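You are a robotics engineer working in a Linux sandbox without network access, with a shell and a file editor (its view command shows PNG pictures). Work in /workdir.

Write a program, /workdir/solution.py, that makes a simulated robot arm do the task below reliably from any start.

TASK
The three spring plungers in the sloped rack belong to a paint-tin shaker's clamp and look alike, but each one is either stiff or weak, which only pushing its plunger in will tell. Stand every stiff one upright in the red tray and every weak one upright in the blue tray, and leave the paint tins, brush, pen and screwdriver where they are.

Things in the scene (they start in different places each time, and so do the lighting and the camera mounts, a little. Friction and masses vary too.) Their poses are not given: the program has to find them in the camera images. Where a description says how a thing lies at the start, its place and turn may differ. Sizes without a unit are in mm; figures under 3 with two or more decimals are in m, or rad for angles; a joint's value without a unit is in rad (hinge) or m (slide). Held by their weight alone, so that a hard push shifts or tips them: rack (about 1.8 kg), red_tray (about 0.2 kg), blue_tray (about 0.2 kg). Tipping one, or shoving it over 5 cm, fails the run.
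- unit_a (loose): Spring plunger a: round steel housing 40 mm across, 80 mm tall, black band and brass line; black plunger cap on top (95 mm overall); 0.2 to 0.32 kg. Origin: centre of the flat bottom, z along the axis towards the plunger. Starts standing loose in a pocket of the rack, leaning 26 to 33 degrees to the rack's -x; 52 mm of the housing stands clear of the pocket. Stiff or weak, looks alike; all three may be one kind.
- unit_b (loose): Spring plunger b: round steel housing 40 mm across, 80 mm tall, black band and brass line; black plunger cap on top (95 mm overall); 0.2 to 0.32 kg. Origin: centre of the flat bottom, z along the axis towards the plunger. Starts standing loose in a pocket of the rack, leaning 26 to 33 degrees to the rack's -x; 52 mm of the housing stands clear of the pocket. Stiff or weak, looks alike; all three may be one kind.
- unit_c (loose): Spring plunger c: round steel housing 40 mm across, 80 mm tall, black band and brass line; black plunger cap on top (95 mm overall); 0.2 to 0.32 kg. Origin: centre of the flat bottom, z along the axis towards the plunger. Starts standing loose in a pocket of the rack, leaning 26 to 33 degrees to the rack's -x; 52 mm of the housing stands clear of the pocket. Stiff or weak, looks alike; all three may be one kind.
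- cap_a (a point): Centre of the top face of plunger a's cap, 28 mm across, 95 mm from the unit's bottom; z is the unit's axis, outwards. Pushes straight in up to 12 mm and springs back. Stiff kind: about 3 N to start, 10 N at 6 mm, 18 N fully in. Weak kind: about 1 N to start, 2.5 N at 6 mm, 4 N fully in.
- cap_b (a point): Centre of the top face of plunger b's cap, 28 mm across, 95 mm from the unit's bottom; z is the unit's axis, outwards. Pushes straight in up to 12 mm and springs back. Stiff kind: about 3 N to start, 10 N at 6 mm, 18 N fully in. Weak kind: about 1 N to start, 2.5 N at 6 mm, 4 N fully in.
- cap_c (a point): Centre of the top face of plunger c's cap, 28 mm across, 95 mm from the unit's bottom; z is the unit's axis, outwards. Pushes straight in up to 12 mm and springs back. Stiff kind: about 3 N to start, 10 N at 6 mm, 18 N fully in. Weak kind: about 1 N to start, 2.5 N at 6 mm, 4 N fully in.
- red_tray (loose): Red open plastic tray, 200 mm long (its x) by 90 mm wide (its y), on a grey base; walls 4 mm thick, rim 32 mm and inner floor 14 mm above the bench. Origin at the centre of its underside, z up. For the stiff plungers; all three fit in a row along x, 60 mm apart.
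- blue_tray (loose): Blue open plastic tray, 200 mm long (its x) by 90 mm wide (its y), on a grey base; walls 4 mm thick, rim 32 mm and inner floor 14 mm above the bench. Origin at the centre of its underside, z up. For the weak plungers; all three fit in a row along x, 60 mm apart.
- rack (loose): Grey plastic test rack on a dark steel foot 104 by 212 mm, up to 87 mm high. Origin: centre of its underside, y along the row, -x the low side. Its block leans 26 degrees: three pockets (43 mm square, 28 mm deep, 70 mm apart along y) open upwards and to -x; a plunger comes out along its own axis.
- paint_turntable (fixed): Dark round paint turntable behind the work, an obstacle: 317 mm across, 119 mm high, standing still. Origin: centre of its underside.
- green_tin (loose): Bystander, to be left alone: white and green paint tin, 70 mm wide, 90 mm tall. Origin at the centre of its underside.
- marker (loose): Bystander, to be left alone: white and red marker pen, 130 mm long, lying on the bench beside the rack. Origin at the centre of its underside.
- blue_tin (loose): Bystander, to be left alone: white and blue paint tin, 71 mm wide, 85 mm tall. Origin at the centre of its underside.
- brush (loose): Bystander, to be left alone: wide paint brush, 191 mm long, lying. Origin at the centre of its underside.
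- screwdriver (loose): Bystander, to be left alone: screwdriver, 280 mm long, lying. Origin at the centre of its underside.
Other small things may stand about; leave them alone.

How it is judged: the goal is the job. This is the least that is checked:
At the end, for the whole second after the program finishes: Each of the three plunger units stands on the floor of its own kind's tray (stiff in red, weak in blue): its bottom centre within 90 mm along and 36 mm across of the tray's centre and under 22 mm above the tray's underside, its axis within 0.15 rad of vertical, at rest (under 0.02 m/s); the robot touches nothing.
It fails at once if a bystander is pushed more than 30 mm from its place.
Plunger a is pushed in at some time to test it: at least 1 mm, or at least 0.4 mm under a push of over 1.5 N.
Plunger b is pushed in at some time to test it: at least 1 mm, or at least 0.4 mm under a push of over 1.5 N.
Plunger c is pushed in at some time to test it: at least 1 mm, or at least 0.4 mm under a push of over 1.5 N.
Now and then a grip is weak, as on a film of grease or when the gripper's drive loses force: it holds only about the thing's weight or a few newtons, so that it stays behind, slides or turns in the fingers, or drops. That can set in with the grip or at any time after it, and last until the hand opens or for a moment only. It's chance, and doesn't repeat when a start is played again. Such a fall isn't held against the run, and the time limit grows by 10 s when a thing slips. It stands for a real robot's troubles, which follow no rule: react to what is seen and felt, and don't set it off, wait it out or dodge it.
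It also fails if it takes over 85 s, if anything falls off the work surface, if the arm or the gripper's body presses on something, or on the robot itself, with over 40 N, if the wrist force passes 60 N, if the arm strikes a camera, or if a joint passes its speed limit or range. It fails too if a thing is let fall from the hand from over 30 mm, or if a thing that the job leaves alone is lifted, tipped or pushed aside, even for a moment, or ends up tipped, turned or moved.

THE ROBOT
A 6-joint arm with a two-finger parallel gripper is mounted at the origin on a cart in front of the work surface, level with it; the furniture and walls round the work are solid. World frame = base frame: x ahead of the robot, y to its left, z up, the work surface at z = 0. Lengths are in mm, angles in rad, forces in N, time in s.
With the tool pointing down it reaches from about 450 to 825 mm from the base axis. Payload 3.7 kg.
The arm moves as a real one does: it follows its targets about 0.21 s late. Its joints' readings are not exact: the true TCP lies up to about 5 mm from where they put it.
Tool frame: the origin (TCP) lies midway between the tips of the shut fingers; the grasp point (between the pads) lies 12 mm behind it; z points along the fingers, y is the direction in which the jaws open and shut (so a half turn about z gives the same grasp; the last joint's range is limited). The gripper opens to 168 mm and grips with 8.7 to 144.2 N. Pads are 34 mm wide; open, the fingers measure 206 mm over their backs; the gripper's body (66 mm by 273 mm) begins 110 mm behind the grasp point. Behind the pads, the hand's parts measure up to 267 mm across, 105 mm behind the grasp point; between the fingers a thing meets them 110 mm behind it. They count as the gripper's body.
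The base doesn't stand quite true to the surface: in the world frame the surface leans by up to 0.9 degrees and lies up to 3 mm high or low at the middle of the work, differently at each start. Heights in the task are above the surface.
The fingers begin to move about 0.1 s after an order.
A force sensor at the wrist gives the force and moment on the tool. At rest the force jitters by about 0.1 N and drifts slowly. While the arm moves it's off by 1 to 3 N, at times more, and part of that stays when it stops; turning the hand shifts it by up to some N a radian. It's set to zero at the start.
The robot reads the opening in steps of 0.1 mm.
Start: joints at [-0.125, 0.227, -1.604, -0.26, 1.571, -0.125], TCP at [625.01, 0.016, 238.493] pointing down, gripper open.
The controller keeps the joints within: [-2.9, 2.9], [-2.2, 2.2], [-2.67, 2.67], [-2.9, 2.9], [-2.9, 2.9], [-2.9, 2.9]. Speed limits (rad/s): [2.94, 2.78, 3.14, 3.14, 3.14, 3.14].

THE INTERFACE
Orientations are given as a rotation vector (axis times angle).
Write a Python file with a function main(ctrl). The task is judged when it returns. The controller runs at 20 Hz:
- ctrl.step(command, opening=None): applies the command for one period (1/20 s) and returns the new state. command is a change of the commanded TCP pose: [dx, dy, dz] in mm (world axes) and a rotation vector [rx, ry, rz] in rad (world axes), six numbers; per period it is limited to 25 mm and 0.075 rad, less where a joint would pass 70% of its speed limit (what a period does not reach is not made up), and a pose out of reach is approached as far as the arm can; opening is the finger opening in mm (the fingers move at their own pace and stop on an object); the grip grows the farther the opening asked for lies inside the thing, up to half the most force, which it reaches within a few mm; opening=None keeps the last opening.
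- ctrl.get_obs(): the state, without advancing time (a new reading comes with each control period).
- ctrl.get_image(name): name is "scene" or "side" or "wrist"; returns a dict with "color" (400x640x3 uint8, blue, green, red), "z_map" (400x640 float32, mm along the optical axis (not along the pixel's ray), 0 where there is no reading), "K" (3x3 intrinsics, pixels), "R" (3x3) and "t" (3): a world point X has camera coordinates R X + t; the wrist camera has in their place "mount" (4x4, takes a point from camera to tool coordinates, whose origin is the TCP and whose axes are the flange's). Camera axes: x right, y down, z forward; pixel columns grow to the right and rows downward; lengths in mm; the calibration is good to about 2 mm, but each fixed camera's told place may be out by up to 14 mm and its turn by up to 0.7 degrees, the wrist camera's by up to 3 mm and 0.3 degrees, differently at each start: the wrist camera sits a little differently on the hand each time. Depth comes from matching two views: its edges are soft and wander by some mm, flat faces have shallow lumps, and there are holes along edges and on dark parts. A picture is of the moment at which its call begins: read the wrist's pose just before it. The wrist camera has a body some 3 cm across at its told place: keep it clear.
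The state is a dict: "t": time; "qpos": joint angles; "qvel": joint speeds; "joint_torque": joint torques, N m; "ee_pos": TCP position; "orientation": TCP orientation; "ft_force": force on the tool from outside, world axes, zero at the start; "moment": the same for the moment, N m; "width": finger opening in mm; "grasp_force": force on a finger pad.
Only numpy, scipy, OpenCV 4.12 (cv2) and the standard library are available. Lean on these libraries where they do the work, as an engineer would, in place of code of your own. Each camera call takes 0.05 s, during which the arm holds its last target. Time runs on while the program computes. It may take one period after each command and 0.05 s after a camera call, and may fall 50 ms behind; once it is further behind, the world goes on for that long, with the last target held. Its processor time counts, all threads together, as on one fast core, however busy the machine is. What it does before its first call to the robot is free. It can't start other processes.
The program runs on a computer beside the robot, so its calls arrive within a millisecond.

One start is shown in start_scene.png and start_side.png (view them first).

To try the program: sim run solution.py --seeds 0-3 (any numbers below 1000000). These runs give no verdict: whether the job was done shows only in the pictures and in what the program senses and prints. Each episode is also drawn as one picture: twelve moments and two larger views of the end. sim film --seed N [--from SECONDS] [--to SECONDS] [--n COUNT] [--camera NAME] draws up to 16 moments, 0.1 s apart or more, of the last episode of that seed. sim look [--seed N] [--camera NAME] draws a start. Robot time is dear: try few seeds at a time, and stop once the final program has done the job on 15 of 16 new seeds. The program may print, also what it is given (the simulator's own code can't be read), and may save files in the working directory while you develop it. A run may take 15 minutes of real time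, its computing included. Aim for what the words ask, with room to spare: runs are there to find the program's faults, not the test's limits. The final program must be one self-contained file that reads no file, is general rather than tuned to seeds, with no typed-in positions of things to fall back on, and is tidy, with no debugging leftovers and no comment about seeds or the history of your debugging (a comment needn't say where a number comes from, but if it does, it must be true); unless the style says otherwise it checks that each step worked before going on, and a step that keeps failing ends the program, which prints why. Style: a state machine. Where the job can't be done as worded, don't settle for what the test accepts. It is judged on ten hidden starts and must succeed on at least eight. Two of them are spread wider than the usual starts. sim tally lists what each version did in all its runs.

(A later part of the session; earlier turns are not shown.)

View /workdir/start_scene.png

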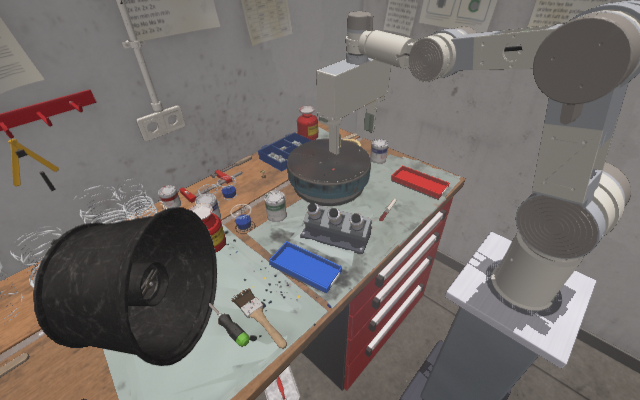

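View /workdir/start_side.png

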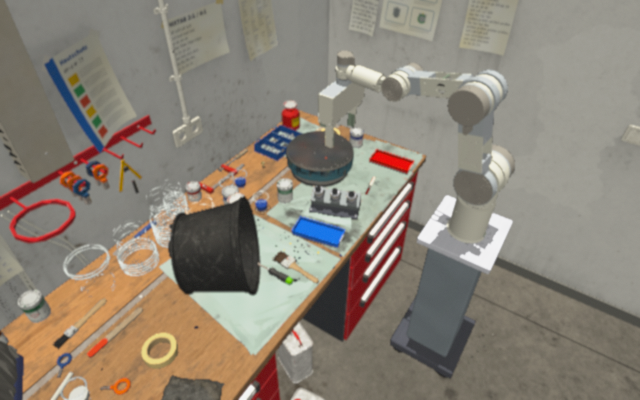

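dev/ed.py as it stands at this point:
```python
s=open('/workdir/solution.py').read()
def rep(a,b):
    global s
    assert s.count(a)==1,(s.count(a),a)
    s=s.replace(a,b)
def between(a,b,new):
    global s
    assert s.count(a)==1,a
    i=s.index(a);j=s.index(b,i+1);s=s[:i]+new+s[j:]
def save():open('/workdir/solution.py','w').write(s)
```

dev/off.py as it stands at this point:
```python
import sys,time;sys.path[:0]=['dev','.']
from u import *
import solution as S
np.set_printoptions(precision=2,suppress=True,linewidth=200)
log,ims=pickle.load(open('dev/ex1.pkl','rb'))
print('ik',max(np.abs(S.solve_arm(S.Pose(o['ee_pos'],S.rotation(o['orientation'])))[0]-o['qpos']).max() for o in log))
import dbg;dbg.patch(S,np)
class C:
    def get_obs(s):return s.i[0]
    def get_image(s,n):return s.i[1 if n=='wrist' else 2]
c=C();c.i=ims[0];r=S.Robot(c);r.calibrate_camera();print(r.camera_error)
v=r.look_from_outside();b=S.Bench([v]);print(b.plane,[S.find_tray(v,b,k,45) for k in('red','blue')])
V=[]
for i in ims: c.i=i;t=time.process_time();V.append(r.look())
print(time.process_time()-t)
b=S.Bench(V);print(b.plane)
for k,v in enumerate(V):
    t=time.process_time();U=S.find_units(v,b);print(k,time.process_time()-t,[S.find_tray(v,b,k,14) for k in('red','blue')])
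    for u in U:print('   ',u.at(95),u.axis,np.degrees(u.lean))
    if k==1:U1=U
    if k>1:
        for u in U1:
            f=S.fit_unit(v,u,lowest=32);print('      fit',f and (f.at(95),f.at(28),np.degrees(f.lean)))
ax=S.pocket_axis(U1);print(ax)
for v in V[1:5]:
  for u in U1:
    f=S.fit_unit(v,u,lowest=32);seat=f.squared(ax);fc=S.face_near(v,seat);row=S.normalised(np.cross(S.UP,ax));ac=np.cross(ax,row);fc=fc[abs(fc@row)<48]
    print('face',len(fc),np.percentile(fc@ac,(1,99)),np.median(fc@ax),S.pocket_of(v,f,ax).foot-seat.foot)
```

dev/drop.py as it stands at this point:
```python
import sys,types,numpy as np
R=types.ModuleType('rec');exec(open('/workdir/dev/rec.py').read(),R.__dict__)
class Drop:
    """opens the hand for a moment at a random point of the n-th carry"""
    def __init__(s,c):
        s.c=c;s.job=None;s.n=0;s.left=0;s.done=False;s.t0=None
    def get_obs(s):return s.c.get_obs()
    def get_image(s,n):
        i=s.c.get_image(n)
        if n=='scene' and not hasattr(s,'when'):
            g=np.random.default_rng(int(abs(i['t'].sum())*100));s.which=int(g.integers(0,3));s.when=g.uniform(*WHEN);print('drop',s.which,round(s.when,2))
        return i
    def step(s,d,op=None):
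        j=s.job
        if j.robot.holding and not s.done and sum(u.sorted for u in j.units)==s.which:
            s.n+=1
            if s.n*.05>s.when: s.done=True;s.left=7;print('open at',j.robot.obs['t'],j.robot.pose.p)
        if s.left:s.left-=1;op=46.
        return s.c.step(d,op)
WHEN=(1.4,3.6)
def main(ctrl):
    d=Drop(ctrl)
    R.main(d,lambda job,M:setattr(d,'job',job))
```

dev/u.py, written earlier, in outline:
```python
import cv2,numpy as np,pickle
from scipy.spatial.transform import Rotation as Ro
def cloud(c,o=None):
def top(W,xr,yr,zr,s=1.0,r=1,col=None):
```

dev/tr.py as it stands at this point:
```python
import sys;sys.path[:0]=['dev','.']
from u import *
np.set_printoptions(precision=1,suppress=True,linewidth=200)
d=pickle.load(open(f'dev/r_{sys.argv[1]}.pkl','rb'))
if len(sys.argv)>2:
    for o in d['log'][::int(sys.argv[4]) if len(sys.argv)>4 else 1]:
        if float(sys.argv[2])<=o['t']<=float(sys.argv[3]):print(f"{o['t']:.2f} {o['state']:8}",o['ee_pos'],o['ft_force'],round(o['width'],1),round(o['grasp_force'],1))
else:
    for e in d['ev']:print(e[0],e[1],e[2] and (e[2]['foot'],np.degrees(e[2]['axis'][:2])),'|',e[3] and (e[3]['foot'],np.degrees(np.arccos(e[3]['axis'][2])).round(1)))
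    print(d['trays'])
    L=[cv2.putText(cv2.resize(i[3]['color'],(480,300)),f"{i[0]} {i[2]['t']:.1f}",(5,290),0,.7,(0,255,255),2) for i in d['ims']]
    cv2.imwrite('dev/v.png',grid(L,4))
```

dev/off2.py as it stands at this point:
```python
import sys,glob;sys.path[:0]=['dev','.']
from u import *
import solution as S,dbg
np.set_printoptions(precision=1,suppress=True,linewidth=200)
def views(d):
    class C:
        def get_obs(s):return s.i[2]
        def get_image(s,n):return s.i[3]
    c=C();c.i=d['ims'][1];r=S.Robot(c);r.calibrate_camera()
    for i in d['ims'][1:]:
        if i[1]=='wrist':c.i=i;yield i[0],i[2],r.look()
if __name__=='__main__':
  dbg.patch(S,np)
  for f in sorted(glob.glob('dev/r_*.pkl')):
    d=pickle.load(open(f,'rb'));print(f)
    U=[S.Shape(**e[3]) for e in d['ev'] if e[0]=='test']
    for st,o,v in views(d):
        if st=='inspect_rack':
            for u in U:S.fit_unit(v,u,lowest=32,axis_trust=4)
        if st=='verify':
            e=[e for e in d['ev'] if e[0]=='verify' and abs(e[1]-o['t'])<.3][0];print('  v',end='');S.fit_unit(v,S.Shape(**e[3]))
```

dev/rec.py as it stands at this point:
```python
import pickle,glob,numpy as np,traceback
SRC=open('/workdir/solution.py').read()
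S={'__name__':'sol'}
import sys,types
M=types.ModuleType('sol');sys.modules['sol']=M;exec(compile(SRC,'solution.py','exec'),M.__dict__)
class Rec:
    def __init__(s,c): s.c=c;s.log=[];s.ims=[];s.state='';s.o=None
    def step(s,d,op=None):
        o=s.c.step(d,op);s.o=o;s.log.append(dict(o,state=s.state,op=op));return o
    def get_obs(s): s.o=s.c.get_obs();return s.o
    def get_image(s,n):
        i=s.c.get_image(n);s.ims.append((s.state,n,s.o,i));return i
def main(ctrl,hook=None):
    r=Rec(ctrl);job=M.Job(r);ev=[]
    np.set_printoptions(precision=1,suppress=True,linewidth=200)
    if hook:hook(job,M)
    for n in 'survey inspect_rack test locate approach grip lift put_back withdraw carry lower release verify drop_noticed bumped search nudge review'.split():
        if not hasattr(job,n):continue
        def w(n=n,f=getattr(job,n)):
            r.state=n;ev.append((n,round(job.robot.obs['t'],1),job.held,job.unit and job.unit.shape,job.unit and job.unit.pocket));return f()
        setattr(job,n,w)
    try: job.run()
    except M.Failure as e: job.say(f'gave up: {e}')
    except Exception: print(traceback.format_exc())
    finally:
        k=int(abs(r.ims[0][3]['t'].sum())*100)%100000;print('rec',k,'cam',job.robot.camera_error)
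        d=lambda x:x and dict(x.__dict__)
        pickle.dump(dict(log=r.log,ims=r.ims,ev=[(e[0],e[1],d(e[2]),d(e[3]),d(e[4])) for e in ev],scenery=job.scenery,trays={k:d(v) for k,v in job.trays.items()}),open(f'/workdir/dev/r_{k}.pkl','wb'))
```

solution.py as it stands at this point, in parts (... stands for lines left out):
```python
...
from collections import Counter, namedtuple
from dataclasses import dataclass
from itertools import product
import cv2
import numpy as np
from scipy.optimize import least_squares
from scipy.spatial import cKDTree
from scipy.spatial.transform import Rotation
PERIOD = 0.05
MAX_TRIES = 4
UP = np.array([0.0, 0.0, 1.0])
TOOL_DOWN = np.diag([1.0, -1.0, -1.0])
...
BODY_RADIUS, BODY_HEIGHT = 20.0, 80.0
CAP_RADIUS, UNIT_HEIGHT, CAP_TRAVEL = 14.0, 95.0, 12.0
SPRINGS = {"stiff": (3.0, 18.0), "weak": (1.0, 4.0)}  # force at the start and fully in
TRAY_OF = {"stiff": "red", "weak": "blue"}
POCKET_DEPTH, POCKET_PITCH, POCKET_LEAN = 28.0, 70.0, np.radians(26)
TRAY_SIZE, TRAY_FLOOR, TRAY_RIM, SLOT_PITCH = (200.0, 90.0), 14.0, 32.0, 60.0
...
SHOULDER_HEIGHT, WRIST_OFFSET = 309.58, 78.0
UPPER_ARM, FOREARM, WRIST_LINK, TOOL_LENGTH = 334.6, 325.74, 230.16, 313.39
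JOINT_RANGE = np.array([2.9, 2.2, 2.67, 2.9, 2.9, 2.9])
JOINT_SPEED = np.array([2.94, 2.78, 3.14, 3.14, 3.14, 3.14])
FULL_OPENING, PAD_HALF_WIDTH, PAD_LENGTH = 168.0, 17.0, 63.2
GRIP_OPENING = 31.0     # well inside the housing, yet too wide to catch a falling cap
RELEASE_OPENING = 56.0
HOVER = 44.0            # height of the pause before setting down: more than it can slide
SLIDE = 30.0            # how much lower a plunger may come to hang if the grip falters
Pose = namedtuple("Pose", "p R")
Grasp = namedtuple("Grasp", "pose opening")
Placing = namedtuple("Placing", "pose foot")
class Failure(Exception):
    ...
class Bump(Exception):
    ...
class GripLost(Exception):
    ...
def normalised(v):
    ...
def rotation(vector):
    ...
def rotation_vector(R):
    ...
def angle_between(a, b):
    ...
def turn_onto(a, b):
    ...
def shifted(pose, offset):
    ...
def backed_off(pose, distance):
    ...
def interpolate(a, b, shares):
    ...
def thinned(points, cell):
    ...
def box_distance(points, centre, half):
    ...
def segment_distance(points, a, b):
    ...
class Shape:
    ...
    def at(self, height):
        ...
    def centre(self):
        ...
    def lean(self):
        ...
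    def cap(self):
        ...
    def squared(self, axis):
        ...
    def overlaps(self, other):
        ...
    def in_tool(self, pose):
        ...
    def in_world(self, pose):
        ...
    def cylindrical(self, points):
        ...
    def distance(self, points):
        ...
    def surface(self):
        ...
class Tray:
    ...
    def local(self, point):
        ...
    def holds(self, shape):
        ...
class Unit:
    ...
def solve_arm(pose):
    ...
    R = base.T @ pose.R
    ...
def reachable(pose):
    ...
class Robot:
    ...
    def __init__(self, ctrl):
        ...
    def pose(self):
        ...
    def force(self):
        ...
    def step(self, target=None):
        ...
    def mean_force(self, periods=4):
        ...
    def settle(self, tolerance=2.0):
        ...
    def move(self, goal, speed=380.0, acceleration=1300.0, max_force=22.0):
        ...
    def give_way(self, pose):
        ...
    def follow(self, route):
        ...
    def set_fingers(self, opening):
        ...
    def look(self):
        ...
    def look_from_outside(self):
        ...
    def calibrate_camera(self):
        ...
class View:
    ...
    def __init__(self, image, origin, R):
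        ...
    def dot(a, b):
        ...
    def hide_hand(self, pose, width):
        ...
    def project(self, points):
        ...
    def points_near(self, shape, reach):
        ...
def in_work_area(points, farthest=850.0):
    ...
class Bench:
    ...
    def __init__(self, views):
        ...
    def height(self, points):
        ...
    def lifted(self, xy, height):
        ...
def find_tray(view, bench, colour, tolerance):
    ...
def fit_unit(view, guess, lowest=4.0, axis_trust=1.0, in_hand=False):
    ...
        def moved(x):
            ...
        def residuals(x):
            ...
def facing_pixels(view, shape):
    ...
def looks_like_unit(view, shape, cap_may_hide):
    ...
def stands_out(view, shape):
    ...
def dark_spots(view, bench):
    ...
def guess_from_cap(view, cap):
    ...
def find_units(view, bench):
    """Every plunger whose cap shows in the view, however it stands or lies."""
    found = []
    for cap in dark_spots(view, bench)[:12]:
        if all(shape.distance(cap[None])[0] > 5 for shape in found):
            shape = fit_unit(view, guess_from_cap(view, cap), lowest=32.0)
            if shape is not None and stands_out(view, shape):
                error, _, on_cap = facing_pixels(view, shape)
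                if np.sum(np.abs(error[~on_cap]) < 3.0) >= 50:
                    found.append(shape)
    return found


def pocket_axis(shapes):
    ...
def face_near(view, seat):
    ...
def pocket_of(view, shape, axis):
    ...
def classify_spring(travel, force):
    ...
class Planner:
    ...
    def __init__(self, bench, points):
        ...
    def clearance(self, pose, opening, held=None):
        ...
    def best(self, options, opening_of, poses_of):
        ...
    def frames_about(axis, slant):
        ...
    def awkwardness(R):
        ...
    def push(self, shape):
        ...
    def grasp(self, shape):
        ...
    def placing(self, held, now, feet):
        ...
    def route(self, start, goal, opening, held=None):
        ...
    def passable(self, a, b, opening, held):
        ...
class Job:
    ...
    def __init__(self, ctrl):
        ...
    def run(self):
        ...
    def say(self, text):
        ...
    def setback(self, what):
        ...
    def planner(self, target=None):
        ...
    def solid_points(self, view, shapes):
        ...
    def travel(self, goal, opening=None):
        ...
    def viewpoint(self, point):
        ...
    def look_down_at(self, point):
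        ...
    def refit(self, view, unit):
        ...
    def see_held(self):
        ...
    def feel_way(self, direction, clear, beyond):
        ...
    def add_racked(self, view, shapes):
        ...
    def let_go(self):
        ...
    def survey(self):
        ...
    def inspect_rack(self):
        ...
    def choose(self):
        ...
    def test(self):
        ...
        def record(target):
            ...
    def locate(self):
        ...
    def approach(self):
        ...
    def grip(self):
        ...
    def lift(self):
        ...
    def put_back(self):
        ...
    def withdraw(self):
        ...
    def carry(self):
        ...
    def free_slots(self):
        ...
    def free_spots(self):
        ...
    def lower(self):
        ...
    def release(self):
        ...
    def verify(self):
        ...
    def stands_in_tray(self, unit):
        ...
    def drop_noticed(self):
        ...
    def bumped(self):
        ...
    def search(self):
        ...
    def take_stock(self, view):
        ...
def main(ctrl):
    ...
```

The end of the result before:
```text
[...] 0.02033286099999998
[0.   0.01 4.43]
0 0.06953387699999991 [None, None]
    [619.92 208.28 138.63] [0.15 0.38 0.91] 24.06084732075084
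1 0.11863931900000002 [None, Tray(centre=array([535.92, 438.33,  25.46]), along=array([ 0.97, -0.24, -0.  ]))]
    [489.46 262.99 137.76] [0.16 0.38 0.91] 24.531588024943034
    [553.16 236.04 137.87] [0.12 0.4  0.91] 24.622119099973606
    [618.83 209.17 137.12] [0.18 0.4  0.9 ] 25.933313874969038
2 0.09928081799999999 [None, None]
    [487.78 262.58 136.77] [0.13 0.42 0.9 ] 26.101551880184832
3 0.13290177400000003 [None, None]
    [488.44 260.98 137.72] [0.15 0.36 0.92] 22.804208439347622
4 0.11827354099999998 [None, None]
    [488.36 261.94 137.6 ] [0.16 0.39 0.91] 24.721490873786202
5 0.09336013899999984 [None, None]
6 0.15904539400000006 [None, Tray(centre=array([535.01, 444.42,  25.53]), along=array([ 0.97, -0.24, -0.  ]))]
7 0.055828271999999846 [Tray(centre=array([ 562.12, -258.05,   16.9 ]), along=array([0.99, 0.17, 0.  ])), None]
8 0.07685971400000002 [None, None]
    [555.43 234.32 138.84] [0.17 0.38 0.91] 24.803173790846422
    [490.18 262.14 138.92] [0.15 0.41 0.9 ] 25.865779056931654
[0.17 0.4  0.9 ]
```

```bash
cd /workdir; python3 - <<'E'
import sys;sys.path.insert(0,'dev')
from ed import *
rep('''                if np.sum(np.abs(error[~on_cap]) < 3.0) >= 50:
''','''                agrees = np.abs(error) < 3.0
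                end_on = shape.lean < 0.7 and agrees[on_cap].sum() >= 40
                if end_on or agrees[~on_cap].sum() >= 50:
''')
save()
E
OMP_NUM_THREADS=1 python3 dev/off.py | grep -v '? \|fit\|face' | cut -c1-70; sim run dev/drop.py --seeds 7-10
```

```text
ik 2.4424906541753444e-15
[-2.55 -0.49 -2.1 ]
[-0.01  0.02  8.56] [Tray(centre=array([ 537.07, -238.47,   12.55]), a
0.021621295999999957
[0.   0.01 4.43]
0 0.07146498000000001 [None, None]
    [619.92 208.28 138.63] [0.15 0.38 0.91] 24.06084732075084
1 0.12012240099999993 [None, Tray(centre=array([535.92, 438.33,  25.46
    [489.46 262.99 137.76] [0.16 0.38 0.91] 24.531588024943034
    [553.16 236.04 137.87] [0.12 0.4  0.91] 24.622119099973606
    [618.83 209.17 137.12] [0.18 0.4  0.9 ] 25.933313874969038
2 0.09869125900000009 [None, None]
    [487.78 262.58 136.77] [0.13 0.42 0.9 ] 26.101551880184832
    [551.75 235.07 137.16] [0.07 0.39 0.92] 23.650325762427258
    [615.48 208.66 136.99] [0.02 0.43 0.9 ] 25.649808960166283
3 0.130170656 [None, None]
    [488.44 260.98 137.72] [0.15 0.36 0.92] 22.804208439347622
    [552.28 235.35 136.91] [0.12 0.41 0.9 ] 25.342369753233903
    [616.12 207.11 137.56] [0.05 0.34 0.94] 19.89311241875202
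4 0.11218406299999995 [None, None]
    [488.36 261.94 137.6 ] [0.16 0.39 0.91] 24.721490873786202
    [552.63 235.27 137.18] [0.14 0.42 0.9 ] 26.371853853263694
    [616.31 207.37 137.52] [0.05 0.35 0.93] 20.852739872326197
5 0.09290814400000014 [None, None]
    [616.21 207.94 137.21] [0.05 0.38 0.92] 22.765905921529637
6 0.17870149200000007 [None, Tray(centre=array([535.01, 444.42,  25.53
    [553.14 234.72 136.39] [0.19 0.28 0.94] 19.855637595301353
    [618.16 207.85 135.94] [0.23 0.35 0.91] 24.736401057583194
7 0.06012812599999995 [Tray(centre=array([ 562.12, -258.05,   16.9 ]),
8 0.09093496700000014 [None, None]
    [555.43 234.32 138.84] [0.17 0.38 0.91] 24.803173790846422
    [490.18 262.14 138.92] [0.15 0.41 0.9 ] 25.865779056931654
[0.17 0.4  0.9 ]
seed 7: ran (41.34 s, 0.99 s of it while the program computed)
  peaks (forces smoothed over 0.04 s; joint_speed as a share of its limit): {'wrist_N': 14.12, 'joint_speed': 0.31}
  printed:
    drop 0 2.5
     10.1 s  plunger 1 is weak: 3.5 N at 8.3 mm
     13.4 s  plunger 2 is weak: 3.6 N at 8.4 mm
     16.6 s  plunger 3 is stiff: 8.0 N at 4.1 mm
    open at 21.5917 [585.8 475.9 109.7]
     21.8 s  plunger 3 is felt but not seen in the hand
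     22.4 s  plunger 3: slipped out of the fingers
     27.4 s  plunger 3 found, leaning 92 degrees
     39.9 s  plunger 2 stands in the blue tray
     39.9 s  gave up: no room for the fingers round plunger 3
    rec 75018 cam [-1.2 -1.7 -1.5]
seed 8: ran (44.96 s, 0.31 s of it while the program computed)
  peaks (forces smoothed over 0.04 s; joint_speed as a share of its limit): {'wrist_N': 32.11, 'joint_speed': 0.28}
  printed:
    drop 2 3.57
      9.5 s  plunger 1 is weak: 2.9 N at 8.1 mm
     12.8 s  plunger 2 is weak: 3.1 N at 8.1 mm
     16.1 s  plunger 3 is weak: 3.1 N at 8.1 mm
     25.1 s  plunger 3 stands in the blue tray
     34.5 s  plunger 2 stands in the blue tray
    open at 41.65 [413.8 355.3  83. ]
     43.5 s  plunger 1 stands in the blue tray
     43.5 s  done: all three plungers stand in their trays
    rec 82126 cam [-1.3 -2.2 -1.9]
seed 9: stopped at 53.18 s: the force at the wrist passed 60 N (53.18 s, 0.88 s of it while the program computed)
  peaks (forces smoothed over 0.04 s; joint_speed as a share of its limit): {'wrist_N': 60.14, 'joint_speed': 0.35}
  printed:
    drop 2 1.79
      9.9 s  plunger 1 is stiff: 8.8 N at 4.7 mm
     13.0 s  plunger 2 is stiff: 8.3 N at 4.7 mm
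     16.2 s  plunger 3 is stiff: 9.0 N at 5.2 mm
     27.3 s  plunger 3 stands in the red tray
     40.5 s  plunger 2 stands in the red tray
    open at 47.0583 [420.6 148.9 183.4]
     47.7 s  plunger 1: slipped out of the fingers
     49.3 s  plunger 1 found, leaning 41 degrees
    rec 77389 cam [-1.  -0.  -1.2]
seed 10: ran (66.22 s, 1.27 s of it while the program computed)
  peaks (forces smoothed over 0.04 s; joint_speed as a share of its limit): {'wrist_N': 22.37, 'joint_speed': 0.37}
  printed:
    drop 2 2.87
      9.9 s  plunger 1 is weak: 2.9 N at 8.1 mm
     13.1 s  plunger 2 is stiff: 9.0 N at 5.0 mm
     16.4 s  plunger 3 is weak: 3.0 N at 8.1 mm
     27.9 s  plunger 3 stands in the blue tray
     42.0 s  plunger 1 stands in the blue tray
    open at 50.375 [549.  463.1 109.2]
     51.0 s  plunger 2: slipped out of the fingers
     53.0 s  plunger 2 found, leaning 9 degrees
     54.8 s  plunger 2: not where it was last seen
     56.4 s  plunger 2 found, leaning 8 degrees
     58.2 s  plunger 2: not where it was last seen
     59.8 s  plunger 2 found, leaning 9 degrees
     61.5 s  plunger 2: not where it was last seen
     63.1 s  plunger 2 found, leaning 6 degrees
     64.8 s  plunger 2: not where it was last seen
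     64.8 s  gave up: plunger 2: not where it was last seen (4 times)
    rec 79145 cam [-2.4 -3.1  0.2]
seed 7 drawn, picture: /workdir/pics/film_17_7.png
seed 8 drawn, picture: /workdir/pics/film_17_8.png
seed 9 drawn, picture: /workdir/pics/film_17_9.png
seed 10 drawn, picture: /workdir/pics/film_17_10.png
4 run
```

```bash
cd /workdir; cat > dev/pic.py <<'E'
import sys;sys.path[:0]=['dev','.']
from u import *
L=[]
for a in sys.argv[1:]:
    k,t0,t1=a.split(':');d=pickle.load(open(f'dev/r_{k}.pkl','rb'))
    L+=[cv2.putText(i[3]['color'][:330].copy(),f"{k} {i[0]} {i[2]['t']:.1f}",(5,325),0,.7,(0,255,255),2) for i in d['ims'] if float(t0)<=i[2]['t']<=float(t1)]
cv2.imwrite('dev/v.png',grid(L,3))
E
python3 dev/pic.py 75018:21:28 77389:47:54 79145:50:57; python3 dev/tr.py 77389 51 54 2;python3 dev/tr.py 82126 41.5 42.6; cp dev/v.png dev/l.png; python3 dev/tr.py 77389 | tail -7; python3 dev/tr.py 79145 | tail -12
```

View /workdir/dev/l.png

```text
51.08 approach [430.5  50.3 183.2] [ 0.7 -0.5 -0. ] 62.1 0.0
51.17 approach [430.6  52.8 175.5] [ 0.4 -1.2 -0.5] 62.1 0.0
51.27 approach [430.6  54.9 169. ] [ 0.1 -0.2 -0.6] 62.1 0.0
51.38 approach [430.7  56.7 163.7] [-0.2 -0.4 -1.3] 62.1 0.0
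51.48 approach [430.7  58.1 159.8] [-0.4 -0.4 -1.1] 62.1 0.0
51.58 approach [430.6  59.2 157.5] [-0.7 -0.4 -0.8] 62.1 0.0
51.67 approach [430.8  59.8 156.7] [-0.5 -0.6 -0.2] 62.1 0.0
51.77 approach [431.   60.2 156.5] [-0.8 -0.3 -0.6] 62.1 0.0
51.92 approach [431.   60.4 156.2] [-0.6 -0.1 -0.2] 62.1 0.0
52.02 approach [431.1  60.3 155.2] [-0.4 -1.5 -1. ] 62.1 0.0
52.12 approach [430.3  61.5 153.5] [-0.1 -1.5 -0.5] 62.1 0.0
52.23 approach [429.7  64.6 152.8] [-0.8  0.1 -0.1] 62.1 0.0
52.33 approach [429.4  67.3 152.6] [-0.4  0.1  0.3] 62.1 0.0
52.42 approach [429.6  68.8 150.9] [-0.6 -0.6  0. ] 62.1 0.0
52.52 approach [429.5  71.2 146.5] [-0.4 -1.2  0.2] 62.1 0.0
52.62 approach [428.7  75.5 139.2] [-0.5 -0.8 -0.5] 62.1 0.0
52.73 approach [427.9  81.8 130.2] [-0.5 -1.1  0. ] 62.1 0.0
52.83 approach [427.   88.8 120.4] [ 0.4  0.4 -0.4] 62.1 0.0
52.92 approach [425.9  95.7 110.8] [-1.2 -0.5 -0.8] 62.1 0.0
53.02 approach [424.8 101.4 102.7] [-0.2 -0.8 -2.2] 62.1 0.0
53.12 approach [427.5 105.7 100.5] [-13.6  -7.6  54.8] 62.1 24.3
41.50 lower    [413.9 355.3  86.9] [ 0.3 -0.1 -2.3] 39.1 72.1
41.55 lower    [413.8 355.3  85.6] [-0.2  0.  -2.5] 39.1 72.1
41.60 lower    [413.8 355.3  84.3] [ 0.1 -0.2 -2.3] 39.1 72.1
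41.65 lower    [413.8 355.3  83. ] [-0.3 -0.1 -2.2] 39.1 72.1
41.70 lower    [413.8 355.3  81.7] [-0.1  0.3 -2. ] 39.1 72.1
41.75 lower    [413.8 355.3  80.4] [-0.3  0.6 -2.1] 39.1 72.1
41.80 lower    [413.9 355.3  79.1] [-0.3  0.3  0.2] 42.5 0.0
41.85 lower    [414.1 355.4  78. ] [ 0.6 -0.3  0.3] 44.8 0.0
41.90 lower    [414.1 355.5  76.8] [-0.1 -0.5  0.2] 45.6 0.0
41.95 lower    [414.1 355.4  75.5] [ 0.3 -0.1  0.4] 45.8 0.0
42.00 lower    [414.  355.4  74.1] [ 0.4  0.2 -0.2] 46.0 0.0
42.05 lower    [414.  355.4  72.8] [0.1 0.3 0.1] 46.0 0.0
42.10 lower    [413.9 355.3  71.4] [-0.2 -0.2 -0.1] 46.0 0.0
42.15 lower    [413.9 355.3  70.1] [0.  0.2 0.3] 42.6 0.0
42.20 lower    [414.5 355.5  69.3] [ 0.6 -4.6 18.6] 39.4 72.1
42.25 lower    [415.7 355.6  69. ] [-1.7 -6.9 25.9] 39.4 72.1
42.30 release  [416.4 355.7  68.8] [-1.3 -7.4 34.8] 39.4 72.1
42.35 release  [416.4 355.6  68.8] [-2.9 -6.2 28.1] 39.4 72.2
42.40 release  [415.4 355.6  68.4] [-0.6  0.6 -0.2] 42.8 0.0
42.45 release  [414.4 355.2  67.9] [ 0.3  0.1 -0.3] 49.1 0.0
42.50 release  [414.  355.   67.8] [ 0.4 -0.2 -0.2] 53.6 0.0
42.55 release  [413.9 354.9  67.9] [ 0.  -0.2 -0.1] 55.2 0.0
42.60 release  [413.9 354.9  68.3] [ 0.2 -0.  -0.2] 55.8 0.0
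grip 44.9 None | (array([425.1, 104.2,  50.3]), np.float64(27.6))
lift 45.3 (array([-0.4, -0. , 39.4]), array([ 0.1, -0. ])) | (array([425.1, 104.2,  50.3]), np.float64(27.6))
carry 46.4 (array([-0.1, -0. , 39.4]), array([-0.6,  0. ])) | (array([425.1, 104.2,  50.3]), np.float64(27.6))
drop_noticed 47.7 (array([-0.1, -0. , 39.4]), array([-0.6,  0. ])) | (array([425.1, 104.2,  50.3]), np.float64(27.6))
search 48.0 None | (array([446. ,   6.1, 147.6]), np.float64(17.7))
approach 49.3 None | (array([422.8, 137.3,  68. ]), np.float64(41.4))
{'red': {'centre': array([ 555.2, -282.7,   20.8]), 'along': array([ 1. , -0.1, -0. ])}, 'blue': {'centre': array([557.6, 400.4,  18. ]), 'along': array([ 1. , -0.1, -0. ])}}
carry 48.5 (array([ 0.2, -0. , 40.1]), array([-0.9,  0. ])) | (array([501.8, 215.6,  52.2]), np.float64(27.4))
lower 50.1 (array([ 0.2, -0. , 40.1]), array([-0.9,  0. ])) | (array([501.8, 215.6,  52.2]), np.float64(27.4))
drop_noticed 51.0 (array([-1., -0., 41.]), array([-0.,  0.])) | (array([501.8, 215.6,  52.2]), np.float64(27.4))
search 51.3 None | (array([548.7, 463.6,  59.2]), np.float64(0.8))
approach 53.0 None | (array([565.1, 462.7,  21.4]), np.float64(8.6))
search 54.8 None | (array([565.1, 462.7,  21.4]), np.float64(8.6))
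approach 56.4 None | (array([564.9, 462.7,  21.4]), np.float64(8.2))
search 58.2 None | (array([564.9, 462.7,  21.4]), np.float64(8.2))
approach 59.8 None | (array([565. , 460.4,  21.4]), np.float64(9.4))
search 61.5 None | (array([565. , 460.4,  21.4]), np.float64(9.4))
approach 63.1 None | (array([562.9, 469.1,  21. ]), np.float64(6.1))
{'red': {'centre': array([489.2, 458.6,  24.6]), 'along': array([1. , 0.1, 0. ])}, 'blue': {'centre': array([ 482.4, -199.2,   19.1]), 'along': array([ 1. , -0.1, -0. ])}}
```

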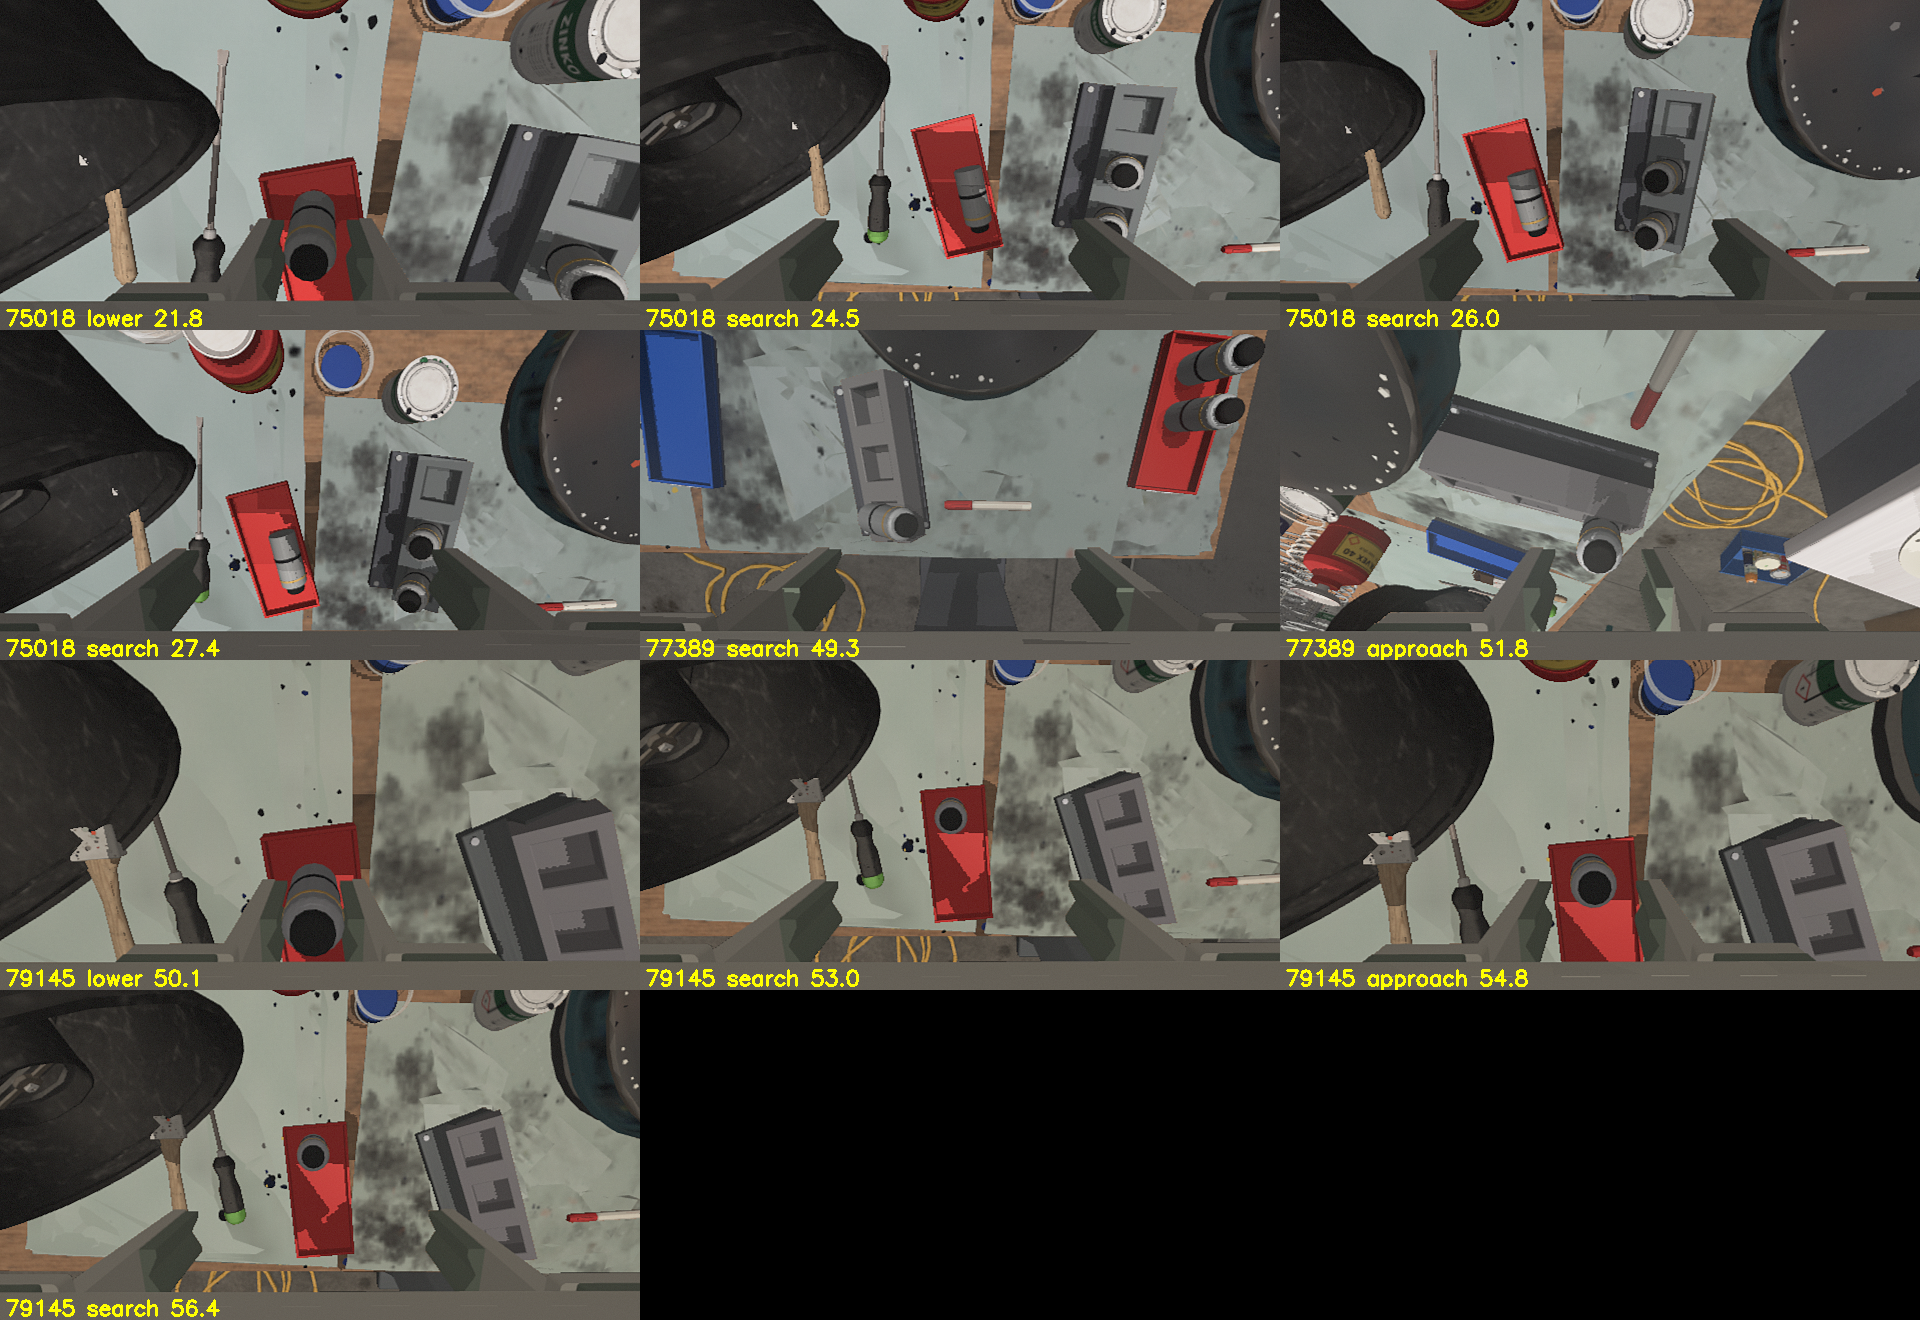

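```bash
cd /workdir; cat > dev/off3.py <<'E'
import sys;sys.path[:0]=['dev','.']
from off2 import *
dbg.patch(S,np)
np.set_printoptions(precision=2)
for a in sys.argv[1:]:
    k,t0,t1=a.split(':');d=pickle.load(open(f'dev/r_{k}.pkl','rb'));V=list(views(d));b=S.Bench([v[2] for v in V[1:4]])
    for st,o,v in V:
        if float(t0)<=o['t']<=float(t1):
            print(k,st,o['t'],'spots',np.array(S.dark_spots(v,b)).round().tolist())
            for u in S.find_units(v,b):print('  FOUND',u.cap,u.axis)
E
python3 dev/off3.py 75018:24:28 79145:52:57
```

```text
75018 search 24.5083 spots [[566.0, 280.0, 129.0], [668.0, 146.0, 105.0], [486.0, 810.0, 163.0], [729.0, 158.0, 104.0], [651.0, 686.0, 193.0], [629.0, 125.0, 102.0], [633.0, 214.0, 56.0], [757.0, 509.0, 65.0], [522.0, 448.0, 52.0]]
        ? False [565.4  281.55 136.6 ] [-0.1   0.32  0.94] cap 54 54 hous 0 2 empty 0 n 74 V 39.5 121.5
        ? False [650.59 134.48 103.26] [-0.99 -0.1  -0.01] cap 20 24 hous 105 113 empty 0 n 1736 V 48.5 67.0
        ? False [479.86 814.71 164.6 ] [-0.65 -0.22  0.73] cap 29 37 hous 69 99 empty 5 n 978 V 23.0 26.0
        ? False [746.15 152.3  104.2 ] [0.97 0.26 0.01] cap 17 29 hous 104 111 empty 3 n 1718 V 65.0 65.0
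        ? False [645.82 679.88 189.6 ] [ 0.33 -0.8  -0.5 ] cap 8 23 hous 12 59 empty 52 n 962 V 27.0 51.0
        ? False [616.48 111.34 102.19] [-0.94 -0.35 -0.02] cap 14 27 hous 92 104 empty 8 n 1296 V 61.5 61.5
        ? False [632.98 211.09  54.33] [-0.   -0.69  0.73] cap 51 75 hous 37 117 empty 2 n 529 V 56.0 128.0
        ? False [761.22 512.95  72.74] [-0.32  0.69  0.65] cap 11 33 hous 17 33 empty 9 n 257 V 64.0 82.0
        ? False [535.95 451.78  49.6 ] [0.92 0.27 0.27] cap 39 75 hous 48 107 empty 47 n 655 V 85.0 87.0
75018 search 26.0083 spots [[498.0, 289.0, 130.0], [567.0, 280.0, 130.0], [479.0, 314.0, 16.0], [632.0, 220.0, 53.0], [472.0, 434.0, 45.0], [737.0, 157.0, 98.0], [670.0, 147.0, 104.0], [744.0, 144.0, 118.0]]
        ? True [498.   292.25 136.31] [0.03 0.42 0.91] cap 51 56 hous 65 71 empty 4 n 330 V 32.0 91.0
        ? True [566.55 284.65 136.29] [0.   0.47 0.88] cap 58 60 hous 26 38 empty 1 n 186 V 24.0 87.0
        ? False [465.91 317.88  10.75] [-0.94  0.32  0.12] cap 19 29 hous 62 125 empty 20 n 543 V 53.0 65.0
        ? False [647.2  235.    63.58] [ 0.98  0.17 -0.08] cap 1 30 hous 51 122 empty 80 n 577 V 49.0 103.0
        ? False [462.85 433.87  39.66] [-0.97 -0.23 -0.01] cap 7 30 hous 115 126 empty 26 n 644 V 35.0 138.0
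        ? False [758.25 150.62 103.67] [ 0.98  0.21 -0.04] cap 10 24 hous 116 127 empty 8 n 1872 V 47.5 70.0
        ? False [653.18 143.25 102.69] [-0.99  0.15 -0.05] cap 10 30 hous 91 130 empty 20 n 1699 V 47.0 65.0
        ? False [753.09 144.33 111.34] [0.99 0.1  0.12] cap 28 29 hous 108 129 empty 9 n 1903 V 68.5 70.0
  FOUND [498.   292.25 136.31] [0.03 0.42 0.91]
  FOUND [566.55 284.65 136.29] [0.   0.47 0.88]
75018 search 27.425 spots [[497.0, 289.0, 130.0], [567.0, 281.0, 129.0], [466.0, 242.0, 80.0], [730.0, 157.0, 100.0], [671.0, 148.0, 106.0]]
        ? True [498.36 292.51 135.7 ] [0.04 0.45 0.89] cap 57 63 hous 51 64 empty 4 n 319 V 30.0 82.0
        ? True [565.93 283.29 136.19] [-0.02  0.36  0.93] cap 58 58 hous 8 8 empty 0 n 183 V 32.0 101.0
        ? False [465.66 233.95  71.1 ] [-0.69 -0.7  -0.19] cap 8 12 hous 8 93 empty 37 n 40 V 65.5 66.0
        ? True [708.76 153.02 104.03] [-0.95  0.3  -0.03] cap 19 30 hous 100 111 empty 4 n 1846 V 41.0 71.0
        ? False [654.09 134.26 104.45] [-0.99 -0.11 -0.01] cap 17 29 hous 116 126 empty 2 n 1704 V 45.0 66.0
  FOUND [498.36 292.51 135.7 ] [0.04 0.45 0.89]
  FOUND [565.93 283.29 136.19] [-0.02  0.36  0.93]
  FOUND [708.76 153.02 104.03] [-0.95  0.3  -0.03]
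79145 search 53.025 spots [[553.0, 468.0, 109.0], [421.0, 176.0, 56.0], [671.0, 147.0, 102.0], [631.0, 128.0, 102.0], [529.0, 591.0, 25.0], [712.0, 156.0, 87.0], [724.0, 241.0, 67.0], [541.0, 237.0, 59.0], [414.0, 178.0, 63.0]]
        ? True [552.44 469.13 115.37] [-0.13  0.07  0.99] cap 45 45 hous 0 0 empty 0 n 33 V 28.0 94.0
        ? False [417.49 171.56  57.86] [-0.44 -0.31  0.84] cap 44 78 hous 7 127 empty 5 n 177 V 69.5 109.0
        ? False [655.25 136.48 104.12] [-1.   -0.09  0.03] cap 23 26 hous 70 73 empty 0 n 2079 V 53.0 63.0
        ? False [618.76 112.59 101.66] [-0.94 -0.34 -0.02] cap 13 26 hous 107 114 empty 1 n 1653 V 43.0 59.0
        ? False [547.63 597.86  17.3 ] [ 1.    0.03 -0.  ] cap 16 30 hous 68 130 empty 57 n 629 V 102.0 67.0
        ? False [727.99 156.03  94.44] [ 0.9   0.4  -0.19] cap 4 15 hous 81 108 empty 10 n 1894 V 42.5 59.0
        ? False [725.15 249.31  65.97] [-0.2   0.96 -0.19] cap 46 61 hous 16 36 empty 16 n 420 V 48.0 144.0
        ? False [550.8  251.99  58.52] [ 0.58  0.8  -0.17] cap 26 75 hous 45 110 empty 81 n 780 V 111.0 111.0
        ? False [414.8  188.7   66.12] [-0.16  0.41  0.9 ] cap 11 56 hous 7 90 empty 24 n 182 V 71.0 102.5
  FOUND [552.44 469.13 115.37] [-0.13  0.07  0.99]
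79145 approach 54.8417 spots [[554.0, 468.0, 108.0]]
        ? True [552.2  467.81 115.63] [-0.12 -0.04  0.99] cap 51 52 hous 5 7 empty 1 n 181 V 27.0 90.0
  FOUND [552.2  467.81 115.63] [-0.12 -0.04  0.99]
79145 search 56.3917 spots [[553.0, 468.0, 109.0], [732.0, 136.0, 10.0], [423.0, 173.0, 56.0], [670.0, 149.0, 105.0], [631.0, 128.0, 102.0], [728.0, 244.0, 68.0], [605.0, 705.0, 20.0], [414.0, 174.0, 63.0]]
        ? True [552.87 469.05 115.4 ] [-0.13  0.07  0.99] cap 50 50 hous 0 0 empty 0 n 55 V 29.0 92.0
        ? False [735.05 139.77   1.61] [0.93 0.36 0.08] cap 14 27 hous 40 113 empty 4 n 402 V 146.5 146.0
        ? False [432.08 173.45  61.55] [ 0.35 -0.8  -0.48] cap 3 27 hous 5 40 empty 36 n 205 V 72.0 110.0
        ? False [653.13 134.98 103.03] [-0.99 -0.12  0.01] cap 23 25 hous 99 101 empty 0 n 2076 V 51.0 62.0
        ? False [617.41 111.6  101.73] [-0.93 -0.36 -0.02] cap 15 27 hous 102 112 empty 5 n 1485 V 61.0 60.0
        ? False [735.11 253.25  69.07] [ 0.15  0.99 -0.03] cap 46 61 hous 37 99 empty 49 n 864 V 43.0 168.5
        ? False [616.58 716.62  17.49] [0.73 0.66 0.18] cap 23 30 hous 66 129 empty 17 n 620 V 48.0 51.0
        ? False [422.06 165.3   66.28] [-0.27 -0.93 -0.24] cap 7 27 hous 11 74 empty 59 n 344 V 86.0 110.0
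  FOUND [552.87 469.05 115.4 ] [-0.13  0.07  0.99]
```

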